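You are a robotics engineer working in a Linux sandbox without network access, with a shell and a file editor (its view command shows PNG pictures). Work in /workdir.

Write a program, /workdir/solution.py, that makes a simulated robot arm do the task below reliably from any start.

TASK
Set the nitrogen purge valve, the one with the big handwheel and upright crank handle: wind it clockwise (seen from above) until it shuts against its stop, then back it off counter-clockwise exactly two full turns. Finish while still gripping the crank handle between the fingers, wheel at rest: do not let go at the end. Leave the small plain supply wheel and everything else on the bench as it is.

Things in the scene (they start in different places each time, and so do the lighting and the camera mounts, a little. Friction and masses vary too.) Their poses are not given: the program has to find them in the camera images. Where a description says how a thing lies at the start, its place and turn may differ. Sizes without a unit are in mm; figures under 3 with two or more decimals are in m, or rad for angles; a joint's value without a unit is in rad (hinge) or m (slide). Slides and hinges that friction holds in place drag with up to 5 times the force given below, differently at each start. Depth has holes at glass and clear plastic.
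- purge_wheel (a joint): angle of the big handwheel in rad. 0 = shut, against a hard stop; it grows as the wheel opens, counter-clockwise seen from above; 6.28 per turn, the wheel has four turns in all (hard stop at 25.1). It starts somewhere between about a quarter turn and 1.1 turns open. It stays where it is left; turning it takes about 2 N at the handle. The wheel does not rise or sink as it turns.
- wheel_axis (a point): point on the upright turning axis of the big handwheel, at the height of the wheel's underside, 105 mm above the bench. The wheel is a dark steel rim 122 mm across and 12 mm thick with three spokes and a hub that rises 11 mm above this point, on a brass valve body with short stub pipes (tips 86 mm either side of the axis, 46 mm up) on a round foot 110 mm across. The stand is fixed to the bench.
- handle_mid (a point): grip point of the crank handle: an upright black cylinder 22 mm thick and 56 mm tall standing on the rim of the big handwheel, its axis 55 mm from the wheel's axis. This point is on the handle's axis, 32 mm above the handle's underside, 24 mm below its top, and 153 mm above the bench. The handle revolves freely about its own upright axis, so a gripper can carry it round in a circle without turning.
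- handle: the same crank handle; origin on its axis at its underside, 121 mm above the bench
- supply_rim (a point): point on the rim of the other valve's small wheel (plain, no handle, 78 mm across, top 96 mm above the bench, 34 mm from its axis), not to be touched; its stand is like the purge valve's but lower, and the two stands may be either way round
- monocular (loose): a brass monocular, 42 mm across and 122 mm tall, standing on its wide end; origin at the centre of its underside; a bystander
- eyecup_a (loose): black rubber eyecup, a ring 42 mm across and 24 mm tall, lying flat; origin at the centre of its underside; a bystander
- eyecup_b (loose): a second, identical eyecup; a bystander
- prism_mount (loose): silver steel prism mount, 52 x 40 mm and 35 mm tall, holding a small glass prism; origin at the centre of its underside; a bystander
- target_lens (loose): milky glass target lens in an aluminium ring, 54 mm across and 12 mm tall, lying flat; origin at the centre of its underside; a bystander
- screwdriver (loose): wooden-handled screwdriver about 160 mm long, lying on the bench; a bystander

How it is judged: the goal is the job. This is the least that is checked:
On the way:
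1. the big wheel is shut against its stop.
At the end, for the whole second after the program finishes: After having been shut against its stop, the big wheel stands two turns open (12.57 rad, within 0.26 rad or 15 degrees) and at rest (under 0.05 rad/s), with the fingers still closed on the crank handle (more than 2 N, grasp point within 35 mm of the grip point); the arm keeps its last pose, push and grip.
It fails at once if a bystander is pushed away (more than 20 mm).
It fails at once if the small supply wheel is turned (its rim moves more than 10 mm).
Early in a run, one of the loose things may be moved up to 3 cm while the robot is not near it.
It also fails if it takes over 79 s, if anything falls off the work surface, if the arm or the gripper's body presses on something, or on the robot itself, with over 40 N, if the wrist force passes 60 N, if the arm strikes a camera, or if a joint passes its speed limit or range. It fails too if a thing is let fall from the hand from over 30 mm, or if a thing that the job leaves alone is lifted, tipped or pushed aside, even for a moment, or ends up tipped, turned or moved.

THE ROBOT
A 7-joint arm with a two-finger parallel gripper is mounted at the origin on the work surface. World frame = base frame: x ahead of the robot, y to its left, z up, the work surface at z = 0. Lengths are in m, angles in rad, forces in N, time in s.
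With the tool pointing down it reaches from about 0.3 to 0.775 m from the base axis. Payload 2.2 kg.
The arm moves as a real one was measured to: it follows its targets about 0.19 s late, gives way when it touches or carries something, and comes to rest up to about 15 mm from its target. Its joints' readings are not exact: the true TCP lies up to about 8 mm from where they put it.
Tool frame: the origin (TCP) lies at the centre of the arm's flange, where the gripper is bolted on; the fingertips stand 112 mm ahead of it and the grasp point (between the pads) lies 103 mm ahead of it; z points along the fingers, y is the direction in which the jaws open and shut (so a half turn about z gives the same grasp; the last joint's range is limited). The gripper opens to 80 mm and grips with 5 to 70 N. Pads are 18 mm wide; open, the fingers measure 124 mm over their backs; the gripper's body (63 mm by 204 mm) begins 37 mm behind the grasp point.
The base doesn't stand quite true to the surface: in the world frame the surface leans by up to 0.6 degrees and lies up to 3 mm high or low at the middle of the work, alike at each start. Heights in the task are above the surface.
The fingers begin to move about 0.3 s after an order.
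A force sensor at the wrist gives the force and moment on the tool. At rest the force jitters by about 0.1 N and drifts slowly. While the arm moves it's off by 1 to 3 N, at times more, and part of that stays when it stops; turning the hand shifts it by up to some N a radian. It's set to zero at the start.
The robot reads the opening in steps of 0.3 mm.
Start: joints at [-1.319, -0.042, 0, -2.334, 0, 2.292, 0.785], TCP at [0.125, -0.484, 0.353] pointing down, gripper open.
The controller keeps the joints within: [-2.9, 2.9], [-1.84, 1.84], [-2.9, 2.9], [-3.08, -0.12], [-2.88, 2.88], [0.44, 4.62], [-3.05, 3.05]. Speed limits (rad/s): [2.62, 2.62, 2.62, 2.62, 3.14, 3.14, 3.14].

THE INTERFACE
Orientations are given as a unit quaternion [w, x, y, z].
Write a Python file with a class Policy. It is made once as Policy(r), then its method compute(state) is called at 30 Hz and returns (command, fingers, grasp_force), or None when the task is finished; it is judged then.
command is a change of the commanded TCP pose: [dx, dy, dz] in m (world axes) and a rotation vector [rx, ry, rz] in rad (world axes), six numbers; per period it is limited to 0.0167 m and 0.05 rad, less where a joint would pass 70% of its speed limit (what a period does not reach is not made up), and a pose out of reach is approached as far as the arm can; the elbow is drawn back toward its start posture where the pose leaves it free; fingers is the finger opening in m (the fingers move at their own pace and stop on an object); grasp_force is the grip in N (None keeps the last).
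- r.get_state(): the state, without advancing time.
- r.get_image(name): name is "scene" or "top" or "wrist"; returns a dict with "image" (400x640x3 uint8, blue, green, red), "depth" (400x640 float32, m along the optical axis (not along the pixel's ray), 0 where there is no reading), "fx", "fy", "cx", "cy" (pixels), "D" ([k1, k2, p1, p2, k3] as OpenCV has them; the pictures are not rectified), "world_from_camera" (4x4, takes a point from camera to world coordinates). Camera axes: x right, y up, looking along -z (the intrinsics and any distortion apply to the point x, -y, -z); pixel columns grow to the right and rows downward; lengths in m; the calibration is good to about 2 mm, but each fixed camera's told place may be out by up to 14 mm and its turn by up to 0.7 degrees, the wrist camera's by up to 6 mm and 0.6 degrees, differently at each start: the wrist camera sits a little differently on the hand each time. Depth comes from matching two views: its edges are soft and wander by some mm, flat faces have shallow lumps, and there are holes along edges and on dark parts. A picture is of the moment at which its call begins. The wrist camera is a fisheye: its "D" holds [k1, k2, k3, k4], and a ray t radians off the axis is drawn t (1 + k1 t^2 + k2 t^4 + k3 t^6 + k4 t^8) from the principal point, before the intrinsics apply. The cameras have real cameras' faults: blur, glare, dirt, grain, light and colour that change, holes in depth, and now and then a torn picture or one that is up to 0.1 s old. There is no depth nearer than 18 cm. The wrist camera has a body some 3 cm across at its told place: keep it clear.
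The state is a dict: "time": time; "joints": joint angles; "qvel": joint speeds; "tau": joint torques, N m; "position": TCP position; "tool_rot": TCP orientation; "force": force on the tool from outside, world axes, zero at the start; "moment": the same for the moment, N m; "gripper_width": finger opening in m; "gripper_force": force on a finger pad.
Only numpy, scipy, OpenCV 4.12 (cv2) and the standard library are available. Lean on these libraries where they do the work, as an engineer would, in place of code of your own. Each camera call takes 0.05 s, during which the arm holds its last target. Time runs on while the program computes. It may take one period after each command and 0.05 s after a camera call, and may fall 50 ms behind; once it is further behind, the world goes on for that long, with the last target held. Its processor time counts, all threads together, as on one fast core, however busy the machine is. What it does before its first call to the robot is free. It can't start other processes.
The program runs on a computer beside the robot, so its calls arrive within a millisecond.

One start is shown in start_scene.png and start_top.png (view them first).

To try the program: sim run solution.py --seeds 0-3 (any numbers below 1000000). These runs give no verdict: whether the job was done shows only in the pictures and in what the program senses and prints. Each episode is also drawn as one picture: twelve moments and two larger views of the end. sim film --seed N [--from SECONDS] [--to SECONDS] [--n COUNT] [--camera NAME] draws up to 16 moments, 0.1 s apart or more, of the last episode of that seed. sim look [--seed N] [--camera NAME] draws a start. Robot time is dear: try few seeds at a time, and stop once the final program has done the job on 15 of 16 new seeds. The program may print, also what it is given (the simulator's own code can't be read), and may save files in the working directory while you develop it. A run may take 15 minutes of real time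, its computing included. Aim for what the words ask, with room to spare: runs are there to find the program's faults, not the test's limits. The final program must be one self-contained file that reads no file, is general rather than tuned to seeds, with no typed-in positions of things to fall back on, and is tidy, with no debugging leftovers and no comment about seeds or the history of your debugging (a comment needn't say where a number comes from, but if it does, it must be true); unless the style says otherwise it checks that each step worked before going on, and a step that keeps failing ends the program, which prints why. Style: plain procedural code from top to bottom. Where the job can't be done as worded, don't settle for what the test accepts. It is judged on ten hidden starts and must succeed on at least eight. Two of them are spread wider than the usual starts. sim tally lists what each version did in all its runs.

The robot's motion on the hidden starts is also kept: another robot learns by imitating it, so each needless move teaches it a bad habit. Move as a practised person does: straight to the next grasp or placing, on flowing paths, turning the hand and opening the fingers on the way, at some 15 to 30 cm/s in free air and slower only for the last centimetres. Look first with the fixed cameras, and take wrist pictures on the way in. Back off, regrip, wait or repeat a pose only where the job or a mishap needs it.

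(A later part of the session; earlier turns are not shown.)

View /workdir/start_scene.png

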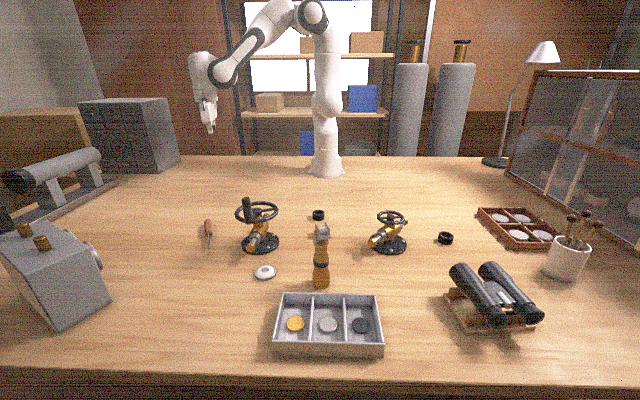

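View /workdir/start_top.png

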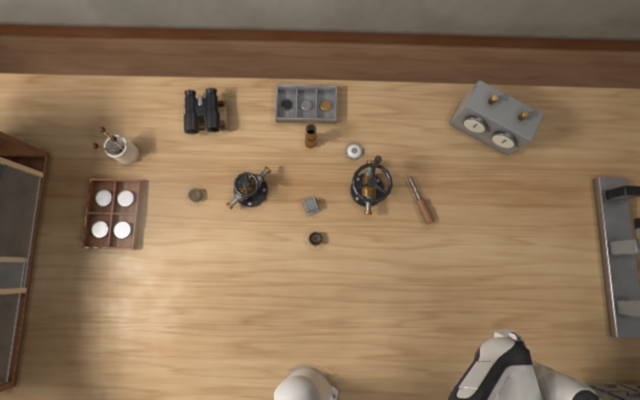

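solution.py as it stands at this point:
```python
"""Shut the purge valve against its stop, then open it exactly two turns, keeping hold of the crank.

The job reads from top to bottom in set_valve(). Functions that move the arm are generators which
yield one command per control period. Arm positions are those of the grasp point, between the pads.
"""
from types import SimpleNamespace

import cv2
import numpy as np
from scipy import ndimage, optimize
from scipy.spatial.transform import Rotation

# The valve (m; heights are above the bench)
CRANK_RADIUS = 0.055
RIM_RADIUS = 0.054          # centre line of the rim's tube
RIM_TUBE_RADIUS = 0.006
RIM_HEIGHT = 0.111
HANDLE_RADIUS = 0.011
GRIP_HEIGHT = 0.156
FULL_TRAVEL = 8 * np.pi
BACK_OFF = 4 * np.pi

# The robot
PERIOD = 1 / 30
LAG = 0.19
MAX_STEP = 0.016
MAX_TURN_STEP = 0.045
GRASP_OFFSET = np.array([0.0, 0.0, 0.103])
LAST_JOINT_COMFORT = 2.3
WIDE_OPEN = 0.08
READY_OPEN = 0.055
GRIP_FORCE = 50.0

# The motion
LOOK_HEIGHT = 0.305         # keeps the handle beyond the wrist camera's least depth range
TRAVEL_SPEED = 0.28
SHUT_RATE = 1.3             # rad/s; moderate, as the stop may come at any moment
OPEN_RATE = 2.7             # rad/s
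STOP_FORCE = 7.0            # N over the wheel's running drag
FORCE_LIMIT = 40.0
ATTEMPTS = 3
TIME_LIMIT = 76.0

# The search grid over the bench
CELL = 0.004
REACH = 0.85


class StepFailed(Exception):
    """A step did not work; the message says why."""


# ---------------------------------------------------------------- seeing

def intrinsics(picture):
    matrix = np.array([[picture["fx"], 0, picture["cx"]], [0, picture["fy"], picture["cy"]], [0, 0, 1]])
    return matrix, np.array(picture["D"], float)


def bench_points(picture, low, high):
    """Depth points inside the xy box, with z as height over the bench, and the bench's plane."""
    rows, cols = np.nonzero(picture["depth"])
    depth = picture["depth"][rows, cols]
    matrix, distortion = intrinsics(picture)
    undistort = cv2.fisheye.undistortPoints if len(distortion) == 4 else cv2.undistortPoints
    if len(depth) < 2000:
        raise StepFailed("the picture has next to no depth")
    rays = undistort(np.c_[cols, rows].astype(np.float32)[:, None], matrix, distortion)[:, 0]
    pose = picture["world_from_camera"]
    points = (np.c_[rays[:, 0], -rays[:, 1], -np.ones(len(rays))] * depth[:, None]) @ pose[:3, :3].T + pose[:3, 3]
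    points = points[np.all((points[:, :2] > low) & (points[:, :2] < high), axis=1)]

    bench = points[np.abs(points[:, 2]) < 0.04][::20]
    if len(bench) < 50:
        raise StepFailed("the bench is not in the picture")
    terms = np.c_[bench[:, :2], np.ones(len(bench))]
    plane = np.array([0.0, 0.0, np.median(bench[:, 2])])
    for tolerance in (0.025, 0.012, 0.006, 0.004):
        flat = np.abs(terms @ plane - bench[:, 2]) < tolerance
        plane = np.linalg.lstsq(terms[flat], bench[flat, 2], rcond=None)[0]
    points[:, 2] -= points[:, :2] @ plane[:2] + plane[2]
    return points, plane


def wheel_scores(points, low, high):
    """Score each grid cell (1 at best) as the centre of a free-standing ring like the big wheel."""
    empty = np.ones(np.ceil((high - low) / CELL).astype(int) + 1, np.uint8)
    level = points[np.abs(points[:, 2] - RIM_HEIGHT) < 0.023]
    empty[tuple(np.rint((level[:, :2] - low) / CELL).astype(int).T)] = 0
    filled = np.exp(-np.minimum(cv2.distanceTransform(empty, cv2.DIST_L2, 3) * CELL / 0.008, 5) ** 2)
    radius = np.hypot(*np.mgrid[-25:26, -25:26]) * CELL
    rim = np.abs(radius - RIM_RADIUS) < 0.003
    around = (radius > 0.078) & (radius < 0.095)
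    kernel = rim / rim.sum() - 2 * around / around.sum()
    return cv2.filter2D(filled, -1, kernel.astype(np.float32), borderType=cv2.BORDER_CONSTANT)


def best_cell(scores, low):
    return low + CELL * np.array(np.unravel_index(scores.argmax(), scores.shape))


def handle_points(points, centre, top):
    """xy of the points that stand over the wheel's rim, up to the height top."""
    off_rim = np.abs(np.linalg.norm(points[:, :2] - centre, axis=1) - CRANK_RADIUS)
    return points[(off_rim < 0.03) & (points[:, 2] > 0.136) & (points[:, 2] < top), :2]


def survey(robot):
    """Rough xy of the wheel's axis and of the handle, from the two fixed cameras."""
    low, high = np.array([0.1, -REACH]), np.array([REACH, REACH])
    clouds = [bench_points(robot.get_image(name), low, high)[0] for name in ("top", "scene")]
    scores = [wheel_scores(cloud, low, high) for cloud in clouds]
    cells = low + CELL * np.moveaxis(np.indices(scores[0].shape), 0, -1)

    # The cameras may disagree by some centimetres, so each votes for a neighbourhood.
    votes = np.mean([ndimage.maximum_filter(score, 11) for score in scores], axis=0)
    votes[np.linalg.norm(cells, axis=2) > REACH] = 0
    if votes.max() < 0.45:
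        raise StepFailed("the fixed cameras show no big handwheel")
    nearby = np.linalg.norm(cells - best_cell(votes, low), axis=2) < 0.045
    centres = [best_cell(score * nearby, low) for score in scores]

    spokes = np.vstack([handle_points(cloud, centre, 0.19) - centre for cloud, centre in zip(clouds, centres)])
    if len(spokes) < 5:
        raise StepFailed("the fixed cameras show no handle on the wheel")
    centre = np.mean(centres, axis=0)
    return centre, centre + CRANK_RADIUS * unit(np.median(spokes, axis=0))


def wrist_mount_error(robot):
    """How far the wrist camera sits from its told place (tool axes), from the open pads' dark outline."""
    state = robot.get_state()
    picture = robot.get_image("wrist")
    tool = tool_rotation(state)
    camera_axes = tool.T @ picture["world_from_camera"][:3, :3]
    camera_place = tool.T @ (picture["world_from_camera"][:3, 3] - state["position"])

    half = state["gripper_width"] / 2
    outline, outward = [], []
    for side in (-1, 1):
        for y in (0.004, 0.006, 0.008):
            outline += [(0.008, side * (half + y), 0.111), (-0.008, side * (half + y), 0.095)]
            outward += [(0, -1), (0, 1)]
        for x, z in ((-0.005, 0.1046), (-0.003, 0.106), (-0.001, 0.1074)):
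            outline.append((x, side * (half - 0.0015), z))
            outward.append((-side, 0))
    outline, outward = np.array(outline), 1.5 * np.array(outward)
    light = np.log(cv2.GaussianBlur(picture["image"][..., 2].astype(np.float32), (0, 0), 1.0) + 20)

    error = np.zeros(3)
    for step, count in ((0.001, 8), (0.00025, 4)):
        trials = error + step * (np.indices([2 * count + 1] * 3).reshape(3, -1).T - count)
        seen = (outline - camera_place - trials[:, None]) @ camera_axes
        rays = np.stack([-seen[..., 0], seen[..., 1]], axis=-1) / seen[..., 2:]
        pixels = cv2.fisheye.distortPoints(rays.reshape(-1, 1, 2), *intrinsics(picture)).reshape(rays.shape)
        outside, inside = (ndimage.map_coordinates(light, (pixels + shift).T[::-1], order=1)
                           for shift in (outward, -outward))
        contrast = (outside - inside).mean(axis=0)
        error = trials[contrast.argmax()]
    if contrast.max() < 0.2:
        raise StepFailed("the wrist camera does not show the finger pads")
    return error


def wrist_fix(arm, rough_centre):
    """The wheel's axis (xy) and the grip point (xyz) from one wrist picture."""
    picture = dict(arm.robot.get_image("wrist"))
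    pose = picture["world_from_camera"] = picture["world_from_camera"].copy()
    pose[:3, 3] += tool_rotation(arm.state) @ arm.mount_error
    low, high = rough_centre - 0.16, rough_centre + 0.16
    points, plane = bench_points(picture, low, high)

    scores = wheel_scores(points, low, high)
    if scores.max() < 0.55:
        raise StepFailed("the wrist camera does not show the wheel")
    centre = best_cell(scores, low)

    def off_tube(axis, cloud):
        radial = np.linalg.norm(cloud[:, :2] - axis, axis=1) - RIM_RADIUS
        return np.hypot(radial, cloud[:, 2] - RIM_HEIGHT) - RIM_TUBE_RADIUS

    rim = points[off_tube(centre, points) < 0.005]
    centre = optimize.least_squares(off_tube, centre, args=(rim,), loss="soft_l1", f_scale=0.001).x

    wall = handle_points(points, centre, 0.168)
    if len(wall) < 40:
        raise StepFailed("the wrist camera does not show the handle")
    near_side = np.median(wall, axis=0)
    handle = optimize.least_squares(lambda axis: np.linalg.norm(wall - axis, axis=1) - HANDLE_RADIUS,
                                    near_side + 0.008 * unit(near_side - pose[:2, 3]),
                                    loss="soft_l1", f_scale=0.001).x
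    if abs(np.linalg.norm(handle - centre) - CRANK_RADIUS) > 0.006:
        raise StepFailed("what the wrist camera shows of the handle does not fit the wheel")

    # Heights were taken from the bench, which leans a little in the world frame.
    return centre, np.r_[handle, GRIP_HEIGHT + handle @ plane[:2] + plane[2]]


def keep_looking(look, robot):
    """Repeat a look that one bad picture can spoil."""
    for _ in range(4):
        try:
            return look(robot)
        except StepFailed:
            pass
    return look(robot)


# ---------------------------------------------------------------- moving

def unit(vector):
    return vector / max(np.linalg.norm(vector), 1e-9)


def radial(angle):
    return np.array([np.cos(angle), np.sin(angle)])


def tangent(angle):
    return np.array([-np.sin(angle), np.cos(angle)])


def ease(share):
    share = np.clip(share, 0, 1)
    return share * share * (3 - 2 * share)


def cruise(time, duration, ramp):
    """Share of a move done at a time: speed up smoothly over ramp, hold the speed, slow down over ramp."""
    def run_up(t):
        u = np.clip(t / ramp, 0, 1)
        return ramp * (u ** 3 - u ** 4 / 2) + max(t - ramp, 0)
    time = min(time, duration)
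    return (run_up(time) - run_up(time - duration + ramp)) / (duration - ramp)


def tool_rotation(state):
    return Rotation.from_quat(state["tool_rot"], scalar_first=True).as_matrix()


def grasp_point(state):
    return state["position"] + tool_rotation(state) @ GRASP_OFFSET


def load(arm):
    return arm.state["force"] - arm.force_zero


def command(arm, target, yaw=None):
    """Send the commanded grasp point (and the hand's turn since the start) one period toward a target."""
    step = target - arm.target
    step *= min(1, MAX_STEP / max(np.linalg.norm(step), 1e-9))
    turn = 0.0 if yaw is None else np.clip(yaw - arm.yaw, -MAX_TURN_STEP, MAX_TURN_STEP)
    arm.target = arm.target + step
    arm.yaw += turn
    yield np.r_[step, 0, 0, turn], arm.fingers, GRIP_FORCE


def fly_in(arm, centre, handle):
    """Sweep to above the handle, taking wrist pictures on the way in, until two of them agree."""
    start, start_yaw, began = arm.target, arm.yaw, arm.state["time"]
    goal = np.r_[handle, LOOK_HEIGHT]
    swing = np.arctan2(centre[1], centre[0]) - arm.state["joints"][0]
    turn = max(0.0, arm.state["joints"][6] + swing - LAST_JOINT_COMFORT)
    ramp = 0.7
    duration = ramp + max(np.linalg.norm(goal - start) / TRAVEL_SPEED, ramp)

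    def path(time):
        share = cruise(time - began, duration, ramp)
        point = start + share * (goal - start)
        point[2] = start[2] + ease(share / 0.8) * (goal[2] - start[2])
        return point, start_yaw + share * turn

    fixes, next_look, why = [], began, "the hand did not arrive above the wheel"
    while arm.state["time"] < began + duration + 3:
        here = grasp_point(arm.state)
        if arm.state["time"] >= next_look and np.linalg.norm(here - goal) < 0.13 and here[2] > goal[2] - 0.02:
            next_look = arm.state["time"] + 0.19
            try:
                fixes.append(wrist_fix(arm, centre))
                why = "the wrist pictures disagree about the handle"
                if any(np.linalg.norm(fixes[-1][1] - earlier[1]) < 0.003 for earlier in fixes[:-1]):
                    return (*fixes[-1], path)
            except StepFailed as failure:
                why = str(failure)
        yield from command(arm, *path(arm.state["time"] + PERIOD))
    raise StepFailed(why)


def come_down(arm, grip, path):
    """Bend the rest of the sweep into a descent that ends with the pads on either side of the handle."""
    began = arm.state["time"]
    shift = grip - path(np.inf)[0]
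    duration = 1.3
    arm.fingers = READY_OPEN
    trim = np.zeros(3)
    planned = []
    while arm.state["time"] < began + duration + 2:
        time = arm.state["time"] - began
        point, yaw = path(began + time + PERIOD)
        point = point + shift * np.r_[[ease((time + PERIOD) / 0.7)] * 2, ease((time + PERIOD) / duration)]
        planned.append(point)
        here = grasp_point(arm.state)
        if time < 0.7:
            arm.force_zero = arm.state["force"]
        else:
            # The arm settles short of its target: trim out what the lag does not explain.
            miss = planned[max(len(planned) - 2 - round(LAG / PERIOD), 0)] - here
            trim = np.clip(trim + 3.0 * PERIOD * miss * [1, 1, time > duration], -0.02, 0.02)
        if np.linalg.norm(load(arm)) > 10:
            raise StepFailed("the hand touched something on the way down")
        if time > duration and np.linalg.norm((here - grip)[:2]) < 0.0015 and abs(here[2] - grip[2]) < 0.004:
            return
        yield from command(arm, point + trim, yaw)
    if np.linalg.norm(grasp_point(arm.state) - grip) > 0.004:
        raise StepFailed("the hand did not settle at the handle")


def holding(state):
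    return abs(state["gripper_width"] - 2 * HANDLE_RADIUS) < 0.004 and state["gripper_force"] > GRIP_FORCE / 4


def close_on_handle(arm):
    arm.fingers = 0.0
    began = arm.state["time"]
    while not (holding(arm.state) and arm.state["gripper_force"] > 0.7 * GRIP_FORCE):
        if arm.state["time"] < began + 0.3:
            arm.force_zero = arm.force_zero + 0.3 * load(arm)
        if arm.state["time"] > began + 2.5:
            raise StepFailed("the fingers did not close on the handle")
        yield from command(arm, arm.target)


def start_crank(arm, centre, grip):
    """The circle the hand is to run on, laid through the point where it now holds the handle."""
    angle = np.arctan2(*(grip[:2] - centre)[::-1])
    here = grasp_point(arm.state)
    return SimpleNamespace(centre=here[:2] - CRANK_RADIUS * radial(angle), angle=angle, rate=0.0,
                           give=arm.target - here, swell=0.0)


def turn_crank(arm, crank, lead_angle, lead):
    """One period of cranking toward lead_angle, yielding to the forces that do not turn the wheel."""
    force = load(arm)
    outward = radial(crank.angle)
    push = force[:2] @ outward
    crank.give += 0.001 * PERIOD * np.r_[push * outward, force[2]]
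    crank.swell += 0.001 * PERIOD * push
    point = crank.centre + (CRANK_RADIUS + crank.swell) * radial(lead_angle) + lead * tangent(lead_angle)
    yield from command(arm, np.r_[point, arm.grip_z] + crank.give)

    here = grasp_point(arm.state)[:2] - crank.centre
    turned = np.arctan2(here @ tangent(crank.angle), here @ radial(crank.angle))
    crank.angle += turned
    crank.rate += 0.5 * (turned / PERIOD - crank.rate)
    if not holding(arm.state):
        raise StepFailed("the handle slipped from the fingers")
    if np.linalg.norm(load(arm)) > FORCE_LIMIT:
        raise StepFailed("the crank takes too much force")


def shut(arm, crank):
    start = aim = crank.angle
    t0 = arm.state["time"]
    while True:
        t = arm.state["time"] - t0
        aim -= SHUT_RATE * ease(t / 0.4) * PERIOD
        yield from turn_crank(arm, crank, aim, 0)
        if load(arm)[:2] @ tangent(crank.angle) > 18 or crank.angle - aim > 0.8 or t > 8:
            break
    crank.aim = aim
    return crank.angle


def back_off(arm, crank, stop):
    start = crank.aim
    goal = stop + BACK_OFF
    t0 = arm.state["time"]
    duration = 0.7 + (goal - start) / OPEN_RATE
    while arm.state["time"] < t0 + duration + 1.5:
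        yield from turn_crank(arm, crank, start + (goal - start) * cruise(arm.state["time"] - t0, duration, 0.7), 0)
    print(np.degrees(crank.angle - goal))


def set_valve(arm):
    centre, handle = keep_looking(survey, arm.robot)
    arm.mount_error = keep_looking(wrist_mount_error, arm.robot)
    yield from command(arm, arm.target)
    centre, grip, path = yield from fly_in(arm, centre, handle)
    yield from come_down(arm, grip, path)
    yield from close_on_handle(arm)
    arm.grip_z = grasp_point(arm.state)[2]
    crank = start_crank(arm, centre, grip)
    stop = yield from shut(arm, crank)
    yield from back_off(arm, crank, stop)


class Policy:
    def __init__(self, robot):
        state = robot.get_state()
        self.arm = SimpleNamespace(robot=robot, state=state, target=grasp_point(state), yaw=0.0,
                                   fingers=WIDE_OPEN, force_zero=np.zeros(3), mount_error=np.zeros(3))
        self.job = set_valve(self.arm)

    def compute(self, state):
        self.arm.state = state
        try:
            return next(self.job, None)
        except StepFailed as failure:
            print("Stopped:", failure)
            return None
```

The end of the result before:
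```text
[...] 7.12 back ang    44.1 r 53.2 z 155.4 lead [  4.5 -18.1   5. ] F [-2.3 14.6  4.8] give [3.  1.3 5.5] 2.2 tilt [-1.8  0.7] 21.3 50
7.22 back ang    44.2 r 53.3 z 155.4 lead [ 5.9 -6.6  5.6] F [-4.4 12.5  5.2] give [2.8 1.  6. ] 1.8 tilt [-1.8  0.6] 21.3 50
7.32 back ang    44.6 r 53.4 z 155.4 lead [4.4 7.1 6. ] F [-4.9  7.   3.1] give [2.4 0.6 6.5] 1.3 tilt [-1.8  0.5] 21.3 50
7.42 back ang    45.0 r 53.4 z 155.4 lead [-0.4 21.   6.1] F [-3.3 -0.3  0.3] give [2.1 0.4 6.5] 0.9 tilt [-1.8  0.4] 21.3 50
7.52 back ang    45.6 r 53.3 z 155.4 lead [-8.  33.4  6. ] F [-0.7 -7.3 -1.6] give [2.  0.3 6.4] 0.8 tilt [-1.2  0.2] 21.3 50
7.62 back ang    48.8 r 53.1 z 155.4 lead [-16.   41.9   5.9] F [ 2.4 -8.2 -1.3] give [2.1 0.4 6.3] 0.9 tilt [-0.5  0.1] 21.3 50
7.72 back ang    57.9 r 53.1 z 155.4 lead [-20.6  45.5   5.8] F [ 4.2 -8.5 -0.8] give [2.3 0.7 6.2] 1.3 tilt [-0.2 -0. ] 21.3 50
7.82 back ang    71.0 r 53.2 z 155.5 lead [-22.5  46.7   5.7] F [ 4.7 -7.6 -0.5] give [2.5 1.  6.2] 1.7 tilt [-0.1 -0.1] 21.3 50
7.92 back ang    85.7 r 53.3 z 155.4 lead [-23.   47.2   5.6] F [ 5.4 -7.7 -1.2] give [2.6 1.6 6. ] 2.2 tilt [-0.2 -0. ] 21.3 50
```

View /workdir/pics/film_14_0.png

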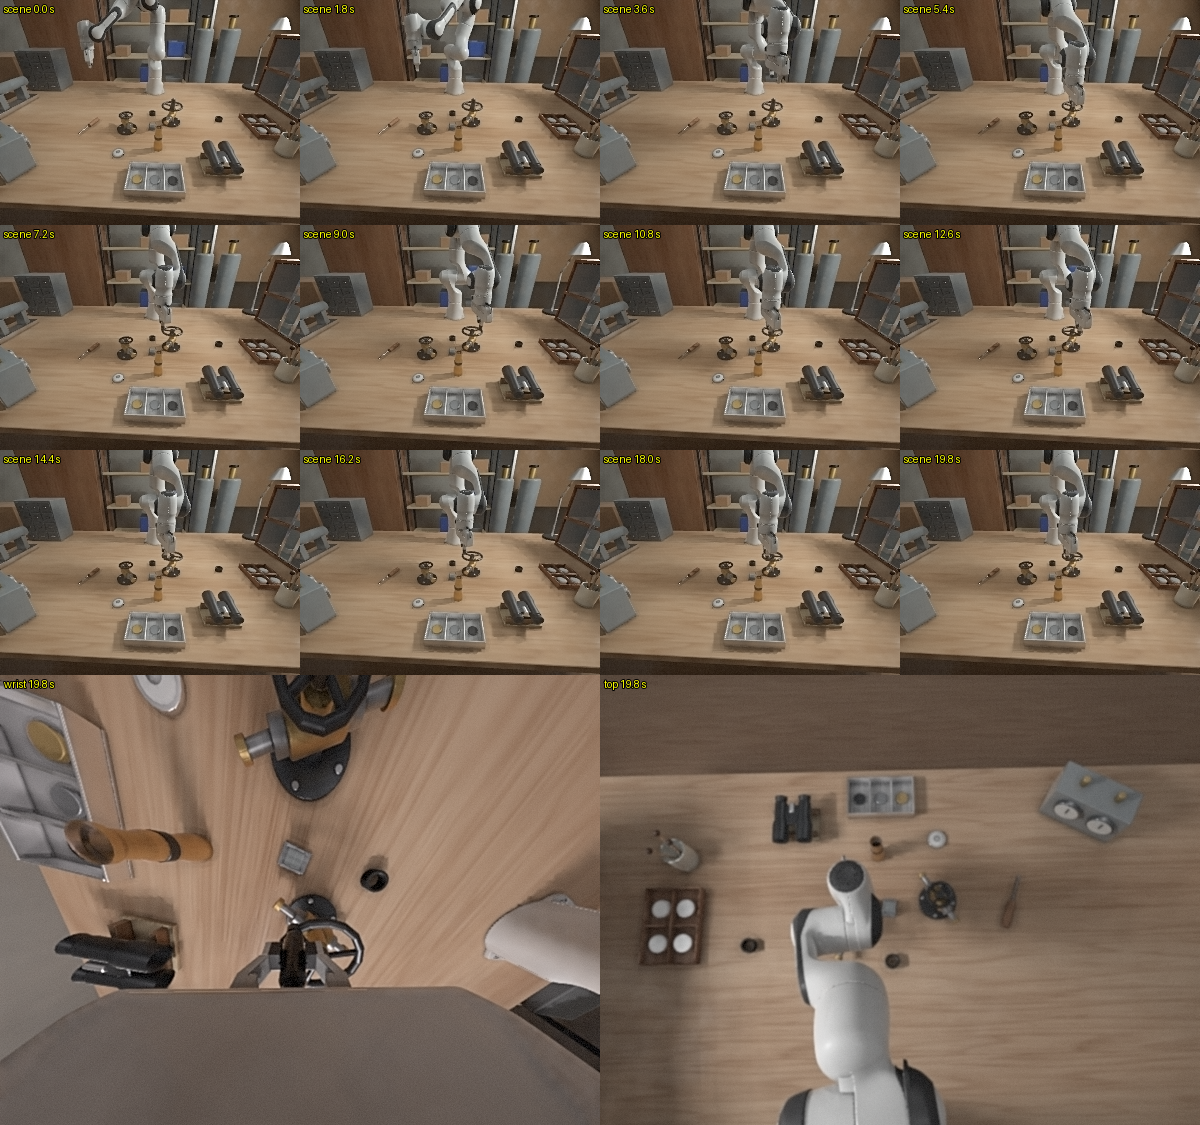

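```bash
cd /workdir; cat > mom.py <<'E'
import pickle,sys,glob,numpy as np,cv2
from scipy.spatial.transform import Rotation as R
np.set_printoptions(suppress=True,linewidth=220)
ims=[]
for f in sorted(glob.glob('data/r_*.pkl')):
    L=pickle.load(open(f,'rb')); S=[s for s in L['steps'] if s['ph'] in('shut','back_off','settle')]
    if not S: continue
    Rs=[R.from_quat(s['tool_rot'],scalar_first=True).as_matrix() for s in S]
    F=np.array([r.T@s['force'] for r,s in zip(Rs,S)]); M=np.array([r.T@s['moment'] for r,s in zip(Rs,S)])
    out=[]
    for sl in (slice(None),slice(0,len(S)//2),slice(len(S)//2,None)):
        A=np.c_[F[:,1],-F[:,0],np.ones(len(F))][sl]; c=np.linalg.lstsq(A,M[sl,2],rcond=None)[0]; out.append((c[:2]*1e3).round(1))
    ld=np.array([s['load'] for s in S]); ang=np.array([s['ang'] for s in S])
    op=[s for s in S if s['ph']=='back_off']; op=op[len(op)//4:-len(op)//4]
    drag=np.median([-(s['load'][:2]@[-np.sin(s['ang']),np.cos(s['ang'])]) for s in op]) if op else 0
    print(f[7:-4].ljust(8),'xy',*out,'mount',(L['mount']*1e3).round(1),'maxF',np.linalg.norm(ld,axis=1).max().round(1),'drag %.1f'%drag,'shut %.0f'%np.degrees(ang[0]-ang.min()),'open %.1f'%np.degrees(ang[-1]-ang.min()),'endrate %.3f'%((ang[-1]-ang[-7])*5),'w',round(S[-1]['gripper_width']*1e3,1))
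    a=L['ims']['end']['image'][190:340,220:420].astype(float); ims.append(cv2.resize(np.clip((a/np.percentile(a,90))**.6*230,0,255).astype(np.uint8),None,fx=2.4,fy=2.4))
while len(ims)%4: ims.append(ims[0]*0)
cv2.imwrite('pics/w.png',np.vstack([np.hstack(ims[i:i+4]) for i in range(0,len(ims),4)]))
E
python3 mom.py
```

View /workdir/pics/w.png

```text
50_10    xy [-10.4   0.7] [-10.1   0.5] [-10.9   1.1] mount [ 4.8 -2.   3. ] maxF 24.5 drag 3.4 shut 384 open 710.3 endrate 0.001 w 21.3
51_-11   xy [-8.1  0.3] [-8.1  0. ] [-8.5 -0. ] mount [4.8 4.2 1.5] maxF 24.7 drag 8.2 shut 98 open 702.6 endrate 0.000 w 21.3
```

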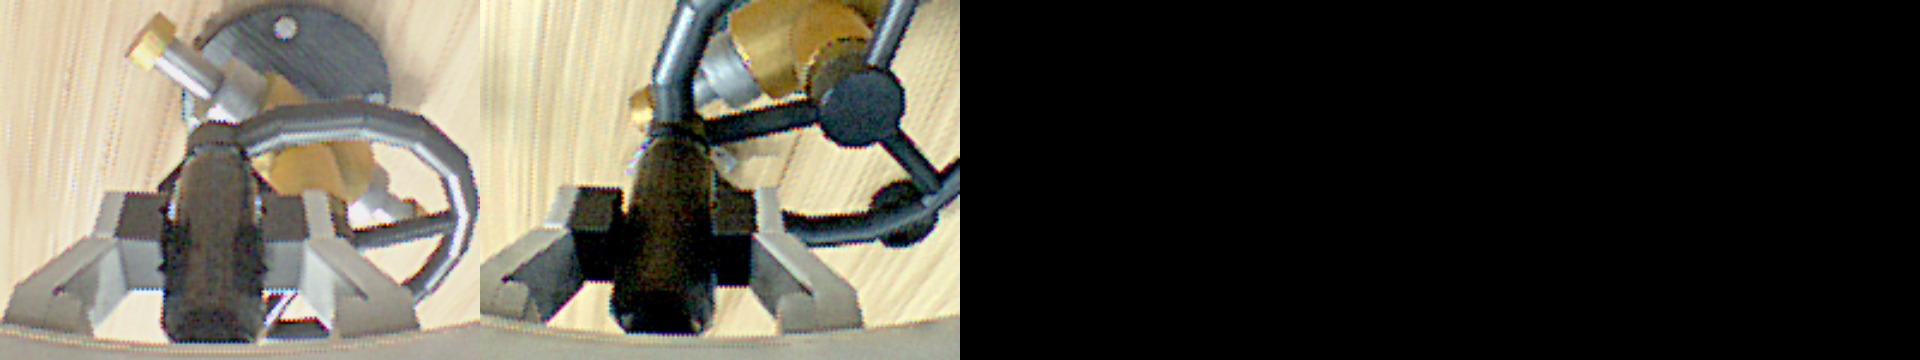

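```bash
cd /workdir; (cat solution.py; cat <<'E'
np.set_printoptions(suppress=True,linewidth=200)
def go(arm,p,yaw,T,W=1.0):
    a,y0,t0=arm.target,arm.yaw,arm.state['time']
    while arm.state['time']<t0+T+W:
        u=ease((arm.state['time']-t0)/T); yield from command(arm,a+u*(p-a),y0+u*(yaw-y0))
def set_valve(arm):
    centre, handle = keep_looking(survey, arm.robot)
    m = keep_looking(wrist_mount_error, arm.robot); print('mount',m*1e3)
    out=[]
    for yaw in (0,np.pi/2,np.pi):
        yield from go(arm,np.r_[handle,.305],yaw,2.5)
        c,g=wrist_fix(arm,centre); T=tool_rotation(arm.state); out.append((c,g,T))
        print((c*1e3).round(1),(g*1e3).round(1),T[:2,0].round(2),arm.state['joints'][6].round(2))
    for k in (0,1):
        A=np.vstack([np.c_[np.eye(2),-o[2][:2,:2]] for o in out]); b=np.concatenate([o[k][:2] for o in out])
        x=np.linalg.lstsq(A,b,rcond=None)[0]; print('true',(x[:2]*1e3).round(1),'needed offset',(x[2:]*1e3).round(1),'res',((A@x-b)*1e3).round(1))
E
) > t2.py; sim run t2.py --seeds 0-5 | grep -v -e drawn -e peaks
```

```text
seed 0: ran (11.9 s)
  printed:
    mount [ 4.75 -2.    3.  ]
    [493.4 104. ] [549.1  99.7 163.1] [ 0.25 -0.97] 2.3
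    [491.1  97.5] [547.4  94.2 163.2] [0.97 0.24] 0.74
    [497.3  93.3] [553.1  92.8 163.3] [-0.24  0.97] -0.83
    true [495.7  98.9] needed offset [ 5.4 -0.5] res [ 0.4 -0.1 -0.5 -0.4  0.1  0.4]
    true [551.1  96.2] needed offset [ 3.9 -1.1] res [-0.1  0.   0.1  0.  -0.  -0.1]
seed 1: ran (11.9 s)
  printed:
    mount [4.75 4.25 1.5 ]
    [ 511.6 -103.4] [469.4 -67.1 159.3] [ 0.25 -0.97] 1.92
    [ 503.9 -105.1] [461.8 -68.1 159.1] [0.97 0.23] 0.44
    [ 505.7 -113.8] [462.4 -76.5 159.2] [-0.23  0.97] -1.12
    true [ 508.8 -108.5] needed offset [4.2 4.2] res [ 0.2  0.  -0.2 -0.2 -0.   0.2]
    true [466.1 -71.8] needed offset [3.6 4.5] res [ 0.2 -0.1 -0.3 -0.1  0.1  0.2]
seed 2: ran (11.9 s)
  printed:
    mount [ 6.  -0.5  1. ]
    [581.3 103.8] [568.6  49.1 157.5] [ 0.25 -0.97] 2.24
    [577.4  95.1] [565.6  41.9 157.7] [0.97 0.24] 0.67
    [587.4  91.5] [573.6  38.7 157.7] [-0.24  0.97] -0.91
    true [584.2  97.8] needed offset [ 6.9 -1.3] res [-0.1  0.3  0.4 -0.2 -0.3 -0.1]
    true [571.  44.] needed offset [ 5.7 -1. ] res [ 0.   0.2  0.2 -0.2 -0.2  0. ]
seed 3: ran (11.9 s)
  printed:
    mount [ 1.5  -0.25  3.  ]
    [ 617.1 -205.3] [ 574.6 -166.4  159.6] [ 0.25 -0.97] 1.88
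    [ 615.3 -206. ] [ 573.5 -166.4  159.8] [0.97 0.24] 0.31
    [ 615.9 -207.9] [ 573.7 -168.1  159.9] [-0.24  0.97] -1.26
    true [ 616.5 -206.6] needed offset [1.1 0.9] res [ 0. -0. -0. -0.  0.  0.]
    true [ 574.2 -167.2] needed offset [0.7 0.7] res [ 0.2  0.1 -0.1 -0.2 -0.1  0.2]
seed 4: ran (11.9 s)
  printed:
    mount [ 1.    0.   -3.25]
    [628.6  65.4] [575.4  43.4 153.6] [ 0.25 -0.97] 2.21
    [626.3  61.9] [575.4  42.2 153.8] [0.97 0.24] 0.65
    [628.8  60.7] [576.6  41.4 153.7] [-0.24  0.97] -0.93
    true [628.7  62.8] needed offset [2.4 0.2] res [-0.3 -0.3  0.   0.5  0.3 -0.3]
    true [576.1  42.5] needed offset [ 1.  -0.3] res [ 0.2  0.  -0.2 -0.2 -0.   0.2]
seed 5: ran (11.9 s)
  printed:
    mount [-1.75 -1.25 -2.5 ]
    [ 491.5 -127.5] [539.6 -98.8 151.9] [ 0.25 -0.97] 1.93
    [ 494.8 -125.8] [542.9 -96.1 152. ] [0.97 0.23] 0.38
    [ 493.6 -123.1] [541.4 -92.8 152. ] [-0.23  0.97] -1.19
    true [ 492.6 -125.1] needed offset [-1.9 -1.4] res [ 0.2  0.1 -0.1 -0.3 -0.1  0.2]
    true [540.3 -95.6] needed offset [-2.6 -1.4] res [ 0.   0.3  0.3 -0.3 -0.3  0. ]
6 run
```

```bash
cd /workdir; python3 - <<'E'
s=open('solution.py').read()
a=s.index('def come_down'); b=s.index('class Policy')
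s=s[:a]+'''def come_down(arm, grip, path):
    """Bend the rest of the sweep into a descent that ends with the pads on either side of the handle."""
    began, duration, sideways = arm.state["time"], 1.3, 0.7
    shift = grip - path(np.inf)[0]
    arm.fingers = READY_OPEN
    planned, trim = [], np.zeros(3)
    while arm.state["time"] < began + duration + 2:
        time = arm.state["time"] - began + PERIOD
        point, yaw = path(began + time)
        planned.append(point + shift * ease(time / np.array([sideways, sideways, duration])))
        here = grasp_point(arm.state)
        if time < sideways:
            arm.force_zero = arm.state["force"]
        else:
            # The arm settles short of its target: trim out what the lag does not explain.
            miss = planned[max(len(planned) - 2 - round(LAG / PERIOD), 0)] - here
            trim = np.clip(trim + 3.0 * PERIOD * miss * [1, 1, time > duration + LAG], -0.02, 0.02)
        if np.linalg.norm(load(arm)) > 10:
            raise StepFailed("the hand touched something on the way down")
        if time > duration and np.linalg.norm((here - grip)[:2]) < 0.002 and abs(here[2] - grip[2]) < 0.012:
            return
        yield from command(arm, planned[-1] + trim, yaw)
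    if np.linalg.norm(grasp_point(arm.state) - grip) > 0.004:
        raise StepFailed("the hand did not settle at the handle")


def holding(state):
    return abs(state["gripper_width"] - 2 * HANDLE_RADIUS) < 0.004 and state["gripper_force"] > GRIP_FORCE / 4


def close_on_handle(arm):
    arm.fingers = 0.0
    began = arm.state["time"]
    while not holding(arm.state):
        if arm.state["gripper_width"] > 4 * HANDLE_RADIUS:
            arm.force_zero = arm.force_zero + 0.3 * load(arm)
        if arm.state["time"] > began + 2:
            raise StepFailed("the fingers did not close on the handle")
        yield from command(arm, arm.target)


def let_go(arm):
    """After a mishap: take the push off, open the fingers and rise to where the wheel can be seen."""
    start, here, began = arm.target, grasp_point(arm.state), arm.state["time"]
    while arm.state["time"] < began + 2.4:
        time = arm.state["time"] - began
        if time > 0.3:
            arm.fingers = WIDE_OPEN
        rise = np.array([0, 0, LOOK_HEIGHT - here[2]])
        yield from command(arm, start + (here - start) * ease(time / 0.3) + rise * ease((time - 1.2) / 1.2))


# ---------------------------------------------------------------- cranking
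# The arm acts as a soft spring. Its target is kept on the handle's circle at the measured angle, plus
# a lead along the tangent that drives the wheel; so the target never runs away from a stalled wheel.

def start_crank(arm, centre, grip):
    """The circle the hand is to run on, laid through the point where it now holds the handle."""
    angle = np.arctan2(grip[1] - centre[1], grip[0] - centre[0])
    here = grasp_point(arm.state)
    return SimpleNamespace(centre=here[:2] - CRANK_RADIUS * radial(angle), height=here[2],
                           angle=angle, rate=0.0, time=arm.state["time"],
                           lead=0.0, give=arm.target - here, swell=0.0)


def turn_crank(arm, crank, lead):
    """One period of cranking with a lead (m, counter-clockwise), yielding to forces across the circle."""
    force, outward = load(arm), radial(crank.angle)
    push = force[:2] @ outward
    crank.give += GIVE_RATE * PERIOD * np.r_[push * outward, force[2]]
    crank.swell += GIVE_RATE * PERIOD * push
    crank.lead = lead
    point = crank.centre + (CRANK_RADIUS + crank.swell) * outward + lead * tangent(crank.angle + 0.08 * crank.rate)
    yield from command(arm, np.r_[point, crank.height] + crank.give)

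    spoke = grasp_point(arm.state)[:2] - crank.centre
    turned = np.arctan2(spoke @ tangent(crank.angle), spoke @ outward)
    crank.angle += turned
    crank.rate += 0.5 * (turned / max(arm.state["time"] - crank.time, PERIOD) - crank.rate)
    crank.time = arm.state["time"]
    if not holding(arm.state) or abs(np.linalg.norm(spoke) - CRANK_RADIUS) > 0.015:
        raise StepFailed("the handle slipped in the fingers")
    if np.linalg.norm(load(arm)) > FORCE_LIMIT:
        raise StepFailed("the crank takes too much force")


def shut(arm, crank):
    """Wind clockwise until the wheel stalls under a push well over its drag.

    Returns the angle of the stop and the lead that overcame the drag on the way there.
    """
    began, start = crank.time, crank.angle
    drag_lead, running, stalled = 0.0, [], 0
    while stalled < 3:
        rate = SHUT_RATE * ease((crank.time - began) / 0.4)
        drag_lead += SPEED_GAIN * PERIOD * CRANK_RADIUS * min(rate + crank.rate, 0.8)
        yield from turn_crank(arm, crank, -(LAG * CRANK_RADIUS * rate + drag_lead))

        resistance = load(arm)[:2] @ tangent(crank.angle)
        if crank.rate < -SHUT_RATE / 2:
            running.append((resistance, drag_lead))
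        drag, running_lead = np.median(running, axis=0) if len(running) > 4 else (MOST_DRAG, 0.01)
        stalled = stalled + 1 if resistance > drag + STOP_FORCE and abs(crank.rate) < 0.15 else 0
        if start - crank.angle > FULL_TRAVEL + 0.5 or crank.time > began + 20 or drag_lead > 0.08:
            raise StepFailed("the wheel did not come up against its stop")
    return crank.angle, running_lead


def back_off(arm, crank, goal, drag_lead):
    """Wind counter-clockwise to the goal angle, slowing as it nears."""
    began, pressing = crank.time, crank.lead
    while goal - crank.angle > 0.015:
        time, left = crank.time - began, goal - crank.angle
        rate = min(OPEN_RATE * ease((time - 0.2) / 0.6), np.sqrt(6 * left), 0.12 + 3 * left)
        if time > 0.5:
            drag_lead += SPEED_GAIN * PERIOD * CRANK_RADIUS * np.clip(rate - crank.rate, -0.8, 0.8)
        lead = LAG * CRANK_RADIUS * rate + drag_lead
        yield from turn_crank(arm, crank, pressing + ease(time / 0.4) * (lead - pressing))
        if time > 15:
            raise StepFailed("the wheel would not open")


def settle(arm, crank, goal):
    """Ease the push off, and check that the wheel rests at the goal angle."""
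    began, lead = crank.time, crank.lead
    angles = []
    while len(angles) < 9 or np.ptp(angles[-6:]) > 0.004:
        yield from turn_crank(arm, crank, lead * (1 - 0.7 * ease((crank.time - began) / 0.2)))
        angles.append(crank.angle)
        if crank.time > began + 3:
            raise StepFailed("the wheel did not come to rest")
    if abs(crank.angle - goal) > 0.12:
        raise StepFailed("the wheel came to rest away from two turns")


# ---------------------------------------------------------------- the job

def set_valve(arm):
    centre, handle = keep_looking(survey, arm.robot)
    arm.mount_error = keep_looking(wrist_mount_error, arm.robot)
    yield from command(arm, arm.target)     # a fresh state, as the looks took time

    for attempt in range(1, ATTEMPTS + 1):
        try:
            centre, grip, path = yield from fly_in(arm, centre, handle)
            yield from come_down(arm, grip, path)
            yield from close_on_handle(arm)
            crank = start_crank(arm, centre, grip)
            stop, drag_lead = yield from shut(arm, crank)
            yield from back_off(arm, crank, stop + BACK_OFF, drag_lead)
            yield from settle(arm, crank, stop + BACK_OFF)
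            print(f"Done: shut, then opened {(crank.angle - stop) / (2 * np.pi):.3f} turns.")
            return
        except StepFailed as failure:
            print(f"Attempt {attempt} failed: {failure}.")
        yield from let_go(arm)
        handle = arm.target[:2]
    raise StepFailed(f"{ATTEMPTS} attempts failed")


'''+s[b:]
s=s.replace('''        try:
            return next(self.job, None)
        except StepFailed as failure:
            print("Stopped:", failure)''','''        try:
            if state["time"] > TIME_LIMIT:
                raise StepFailed("out of time")
            return next(self.job, None)
        except StepFailed as failure:
            print(f"Stopped: {failure}.")''')
s=s.replace("GRIP_HEIGHT = 0.156","GRIP_HEIGHT = 0.157").replace("SHUT_RATE = 1.3 ","SHUT_RATE = 1.7 ").replace("STOP_FORCE = 7.0            # N over the wheel's running drag\n","""SPEED_GAIN = 2.5            # 1/s; lead gained per metre that the handle falls behind
GIVE_RATE = 0.001           # m/s per N of force across the circle
MOST_DRAG = 12.0            # N; assumed until the wheel's running drag has been felt
STOP_FORCE = 7.0            # N over the drag
""")
open('solution.py','w').write(s)
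s=open('mom.py').read()
s=s.replace("    a=L['ims']['end']['image'][190:340,220:420].astype(float); ims.append(cv2.resize(np.clip((a/np.percentile(a,90))**.6*230,0,255).astype(np.uint8),None,fx=2.4,fy=2.4))\n","""    im=L['ims']['end']; a=im['image'][150:340,200:440].astype(float); a=cv2.resize(np.clip((a/np.percentile(a,90))**.6*230,0,255).astype(np.uint8),None,fx=2,fy=2)
    s=S[-1]; ph=ang.min()+4*np.pi; z0=L['grip'][2]-.157; c=s['g'][:2]-.055*np.array([np.cos(ph),np.sin(ph)])
    t=np.linspace(0,2*np.pi,25); P=np.vstack([np.c_[c[0]+.054*np.cos(t),c[1]+.054*np.sin(t),0*t+.111+z0],np.r_[c,.116+z0],np.c_[s['g'][0]+.011*np.cos(t),s['g'][1]+.011*np.sin(t),0*t+.177+z0][::2]])
    T=im['world_from_camera']; q=(P-T[:3,3]-Rs[-1]@L['mount'])@T[:3,:3]
    uv=cv2.fisheye.distortPoints(np.c_[-q[:,0]/q[:,2],q[:,1]/q[:,2]][:,None],np.array([[im['fx'],0,im['cx']],[0,im['fy'],im['cy']],[0,0,1]]),np.array(im['D'],float))[:,0]
    for p in uv: cv2.circle(a,tuple(((p+.5-[200,150])*2).astype(int).tolist()),2,(0,255,0),-1)
    cv2.putText(a,f[7:-4],(5,20),0,.7,(0,0,255),2); ims.append(a)
""")
open('mom.py','w').write(s)
E
rm data/r_*; cat solution.py devtail.py > dev.py; sim run dev.py --seeds 0-3 | grep -v drawn; python3 mom.py
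```

View /workdir/pics/w.png

```text
seed 0: ran (17.0 s)
  peaks (forces smoothed over 0.04 s; joint_speed as a share of its limit): {'wrist_N': 27.95, 'joint_speed': 0.26}
  printed:
      fix 2.88 [496.6  99.8] [550.9  94.7 160.5] r 54.6 rough [-7. 10.] cpu 0.024
      fix 3.1 [497.  100.4] [552.1  95.8 161. ] r 55.2 rough [-7. 10.] cpu 0.024
    Done: shut, then opened 2.017 turns.
    tag 50_10 mount [ 4.8 -2.   3. ] [('fly_in', 0.18), ('come_down', 3.1), ('close_on_handle', 4.38), ('shut', 5.08), ('back_off', 9.52), ('settle', 15.28)]
seed 1: ran (31.93 s)
  peaks (forces smoothed over 0.04 s; joint_speed as a share of its limit): {'wrist_N': 34.15, 'joint_speed': 0.29}
  printed:
      fix 2.28 [ 509.7 -107. ] [466.  -72.5 157.2] r 55.7 rough [-8. 15.] cpu 0.021
      fix 2.5 [ 510.8 -108.1] [466.4 -73.3 158. ] r 56.4 rough [-9. 16.] cpu 0.025
    FAIL settle 11.9833 the wheel came to rest away from two turns
    Attempt 1 failed: the wheel came to rest away from two turns.
      fix 14.38 [ 508.3 -107.6] [544.8 -65.2 158.5] r 56.0 rough [ 3. -0.] cpu 0.029
      fix 14.6 [ 508.1 -108.3] [544.1 -65.7 158.5] r 55.7 rough [3. 0.] cpu 0.027
    Done: shut, then opened 2.019 turns.
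    tag 51_-11 mount [4.8 4.2 1.5] [('fly_in', 0.18), ('come_down', 2.5), ('close_on_handle', 3.78), ('shut', 4.48), ('back_off', 6.02), ('settle', 11.62), ('let_go', 11.98), ('fly_in', 14.38), ('come_down', 14.6), ('close_on_handle', 15.88), ('shut', 16.58), ('back_off', 24.62), ('settle', 30.22)]
seed 2: ran (55.57 s)
  peaks (forces smoothed over 0.04 s; joint_speed as a share of its limit): {'wrist_N': 32.55, 'joint_speed': 0.28}
  printed:
      fix 2.82 [583.7  96.7] [570.5  43.5 155.3] r 54.8 rough [-4. 15.] cpu 0.026
      fix 3.03 [583.4  97.8] [570.4  43.  156.5] r 56.4 rough [-3. 14.] cpu 0.023
    FAIL settle 14.6167 the wheel came to rest away from two turns
    Attempt 1 failed: the wheel came to rest away from two turns.
      fix 17.02 [582.   98.6] [629.9  70.2 158. ] r 55.7 rough [ 1. -1.] cpu 0.024
      fix 17.23 [582.  98.] [630.4  70.  157.9] r 55.9 rough [ 1. -0.] cpu 0.024
    FAIL settle 33.2167 the wheel came to rest away from two turns
    Attempt 2 failed: the wheel came to rest away from two turns.
      fix 35.62 [582.2  98.7] [629.6  70.1 158. ] r 55.3 rough [-0. -1.] cpu 0.028
      fix 35.83 [582.5  98.4] [629.9  69.9 158. ] r 55.3 rough [-0. -0.] cpu 0.024
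    FAIL settle 51.8167 the wheel came to rest away from two turns
    Attempt 3 failed: the wheel came to rest away from two turns.
    Stopped: 3 attempts failed.
    tag 58_10 mount [ 6.  -0.5  1. ] [('fly_in', 0.18), ('come_down', 3.03), ('close_on_handle', 4.32), ('shut', 5.02), ('back_off', 8.58), ('settle', 14.25), ('let_go', 14.62), ('fly_in', 17.02), ('come_down', 17.23), ('close_on_handle', 18.52), ('shut', 19.22), ('back_off', 27.22), ('settle', 32.88), ('let_go', 33.22), ('fly_in', 35.62), ('come_down', 35.83), ('close_on_handle', 37.12), ('shut', 37.82), ('back_off', 45.78), ('settle', 51.45), ('let_go', 51.82)]
seed 3: ran (53.37 s)
  peaks (forces smoothed over 0.04 s; joint_speed as a share of its limit): {'wrist_N': 27.15, 'joint_speed': 0.38}
  printed:
      fix 2.32 [ 617.  -203.7] [ 574.8 -167.5  156.4] r 55.6 rough [-3.  2.] cpu 0.026
      fix 2.53 [ 618.5 -204.4] [ 575.9 -168.2  157. ] r 55.8 rough [-4.  2.] cpu 0.027
    FAIL settle 12.3167 the wheel came to rest away from two turns
    Attempt 1 failed: the wheel came to rest away from two turns.
      fix 14.75 [ 615.3 -203.6] [ 667.9 -183.5  157.9] r 56.3 rough [ 3. -1.] cpu 0.027
      fix 14.97 [ 614.9 -204.5] [ 666.9 -184.2  157.9] r 55.8 rough [4. 0.] cpu 0.027
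    FAIL settle 30.9833 the wheel came to rest away from two turns
    Attempt 2 failed: the wheel came to rest away from two turns.
      fix 33.38 [ 614.5 -204. ] [ 668.3 -183.9  157.8] r 57.4 rough [ 0. -1.] cpu 0.026
      fix 33.6 [ 614.1 -204.2] [ 667.1 -185.   158. ] r 56.4 rough [ 1. -0.] cpu 0.03
    FAIL settle 49.6167 the wheel came to rest away from two turns
    Attempt 3 failed: the wheel came to rest away from two turns.
    Stopped: 3 attempts failed.
    tag 61_-20 mount [ 1.5 -0.2  3. ] [('fly_in', 0.18), ('come_down', 2.53), ('close_on_handle', 3.82), ('shut', 4.52), ('back_off', 6.28), ('settle', 11.98), ('let_go', 12.32), ('fly_in', 14.75), ('come_down', 14.97), ('close_on_handle', 16.25), ('shut', 16.95), ('back_off', 24.98), ('settle', 30.65), ('let_go', 30.98), ('fly_in', 33.38), ('come_down', 33.6), ('close_on_handle', 34.88), ('shut', 35.58), ('back_off', 43.62), ('settle', 49.28), ('let_go', 49.62)]
4 run
50_10    xy [-10.7   1.2] [-10.7   0.6] [-11.2   2.3] mount [ 4.8 -2.   3. ] maxF 28.9 drag 3.4 shut 385 open 726.5 endrate 0.027 w 21.3
51_-11   xy [-8.2 -0.1] [-7.8 -0.1] [-8.7 -0.2] mount [4.8 4.2 1.5] maxF 39.4 drag 8.0 shut 820 open 727.4 endrate 0.027 w 21.3
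58_10    xy [-8.3  1.5] [-8.6  1.4] [-7.9  1.6] mount [ 6.  -0.5  1. ] maxF 35.4 drag 6.3 shut 655 open 728.8 endrate 0.111 w 21.3
61_-20   xy [-8.9 -0.6] [-9.  -0.6] [-8.9 -0.5] mount [ 1.5 -0.2  3. ] maxF 27.7 drag 8.1 shut 847 open 727.6 endrate 0.106 w 21.3
```

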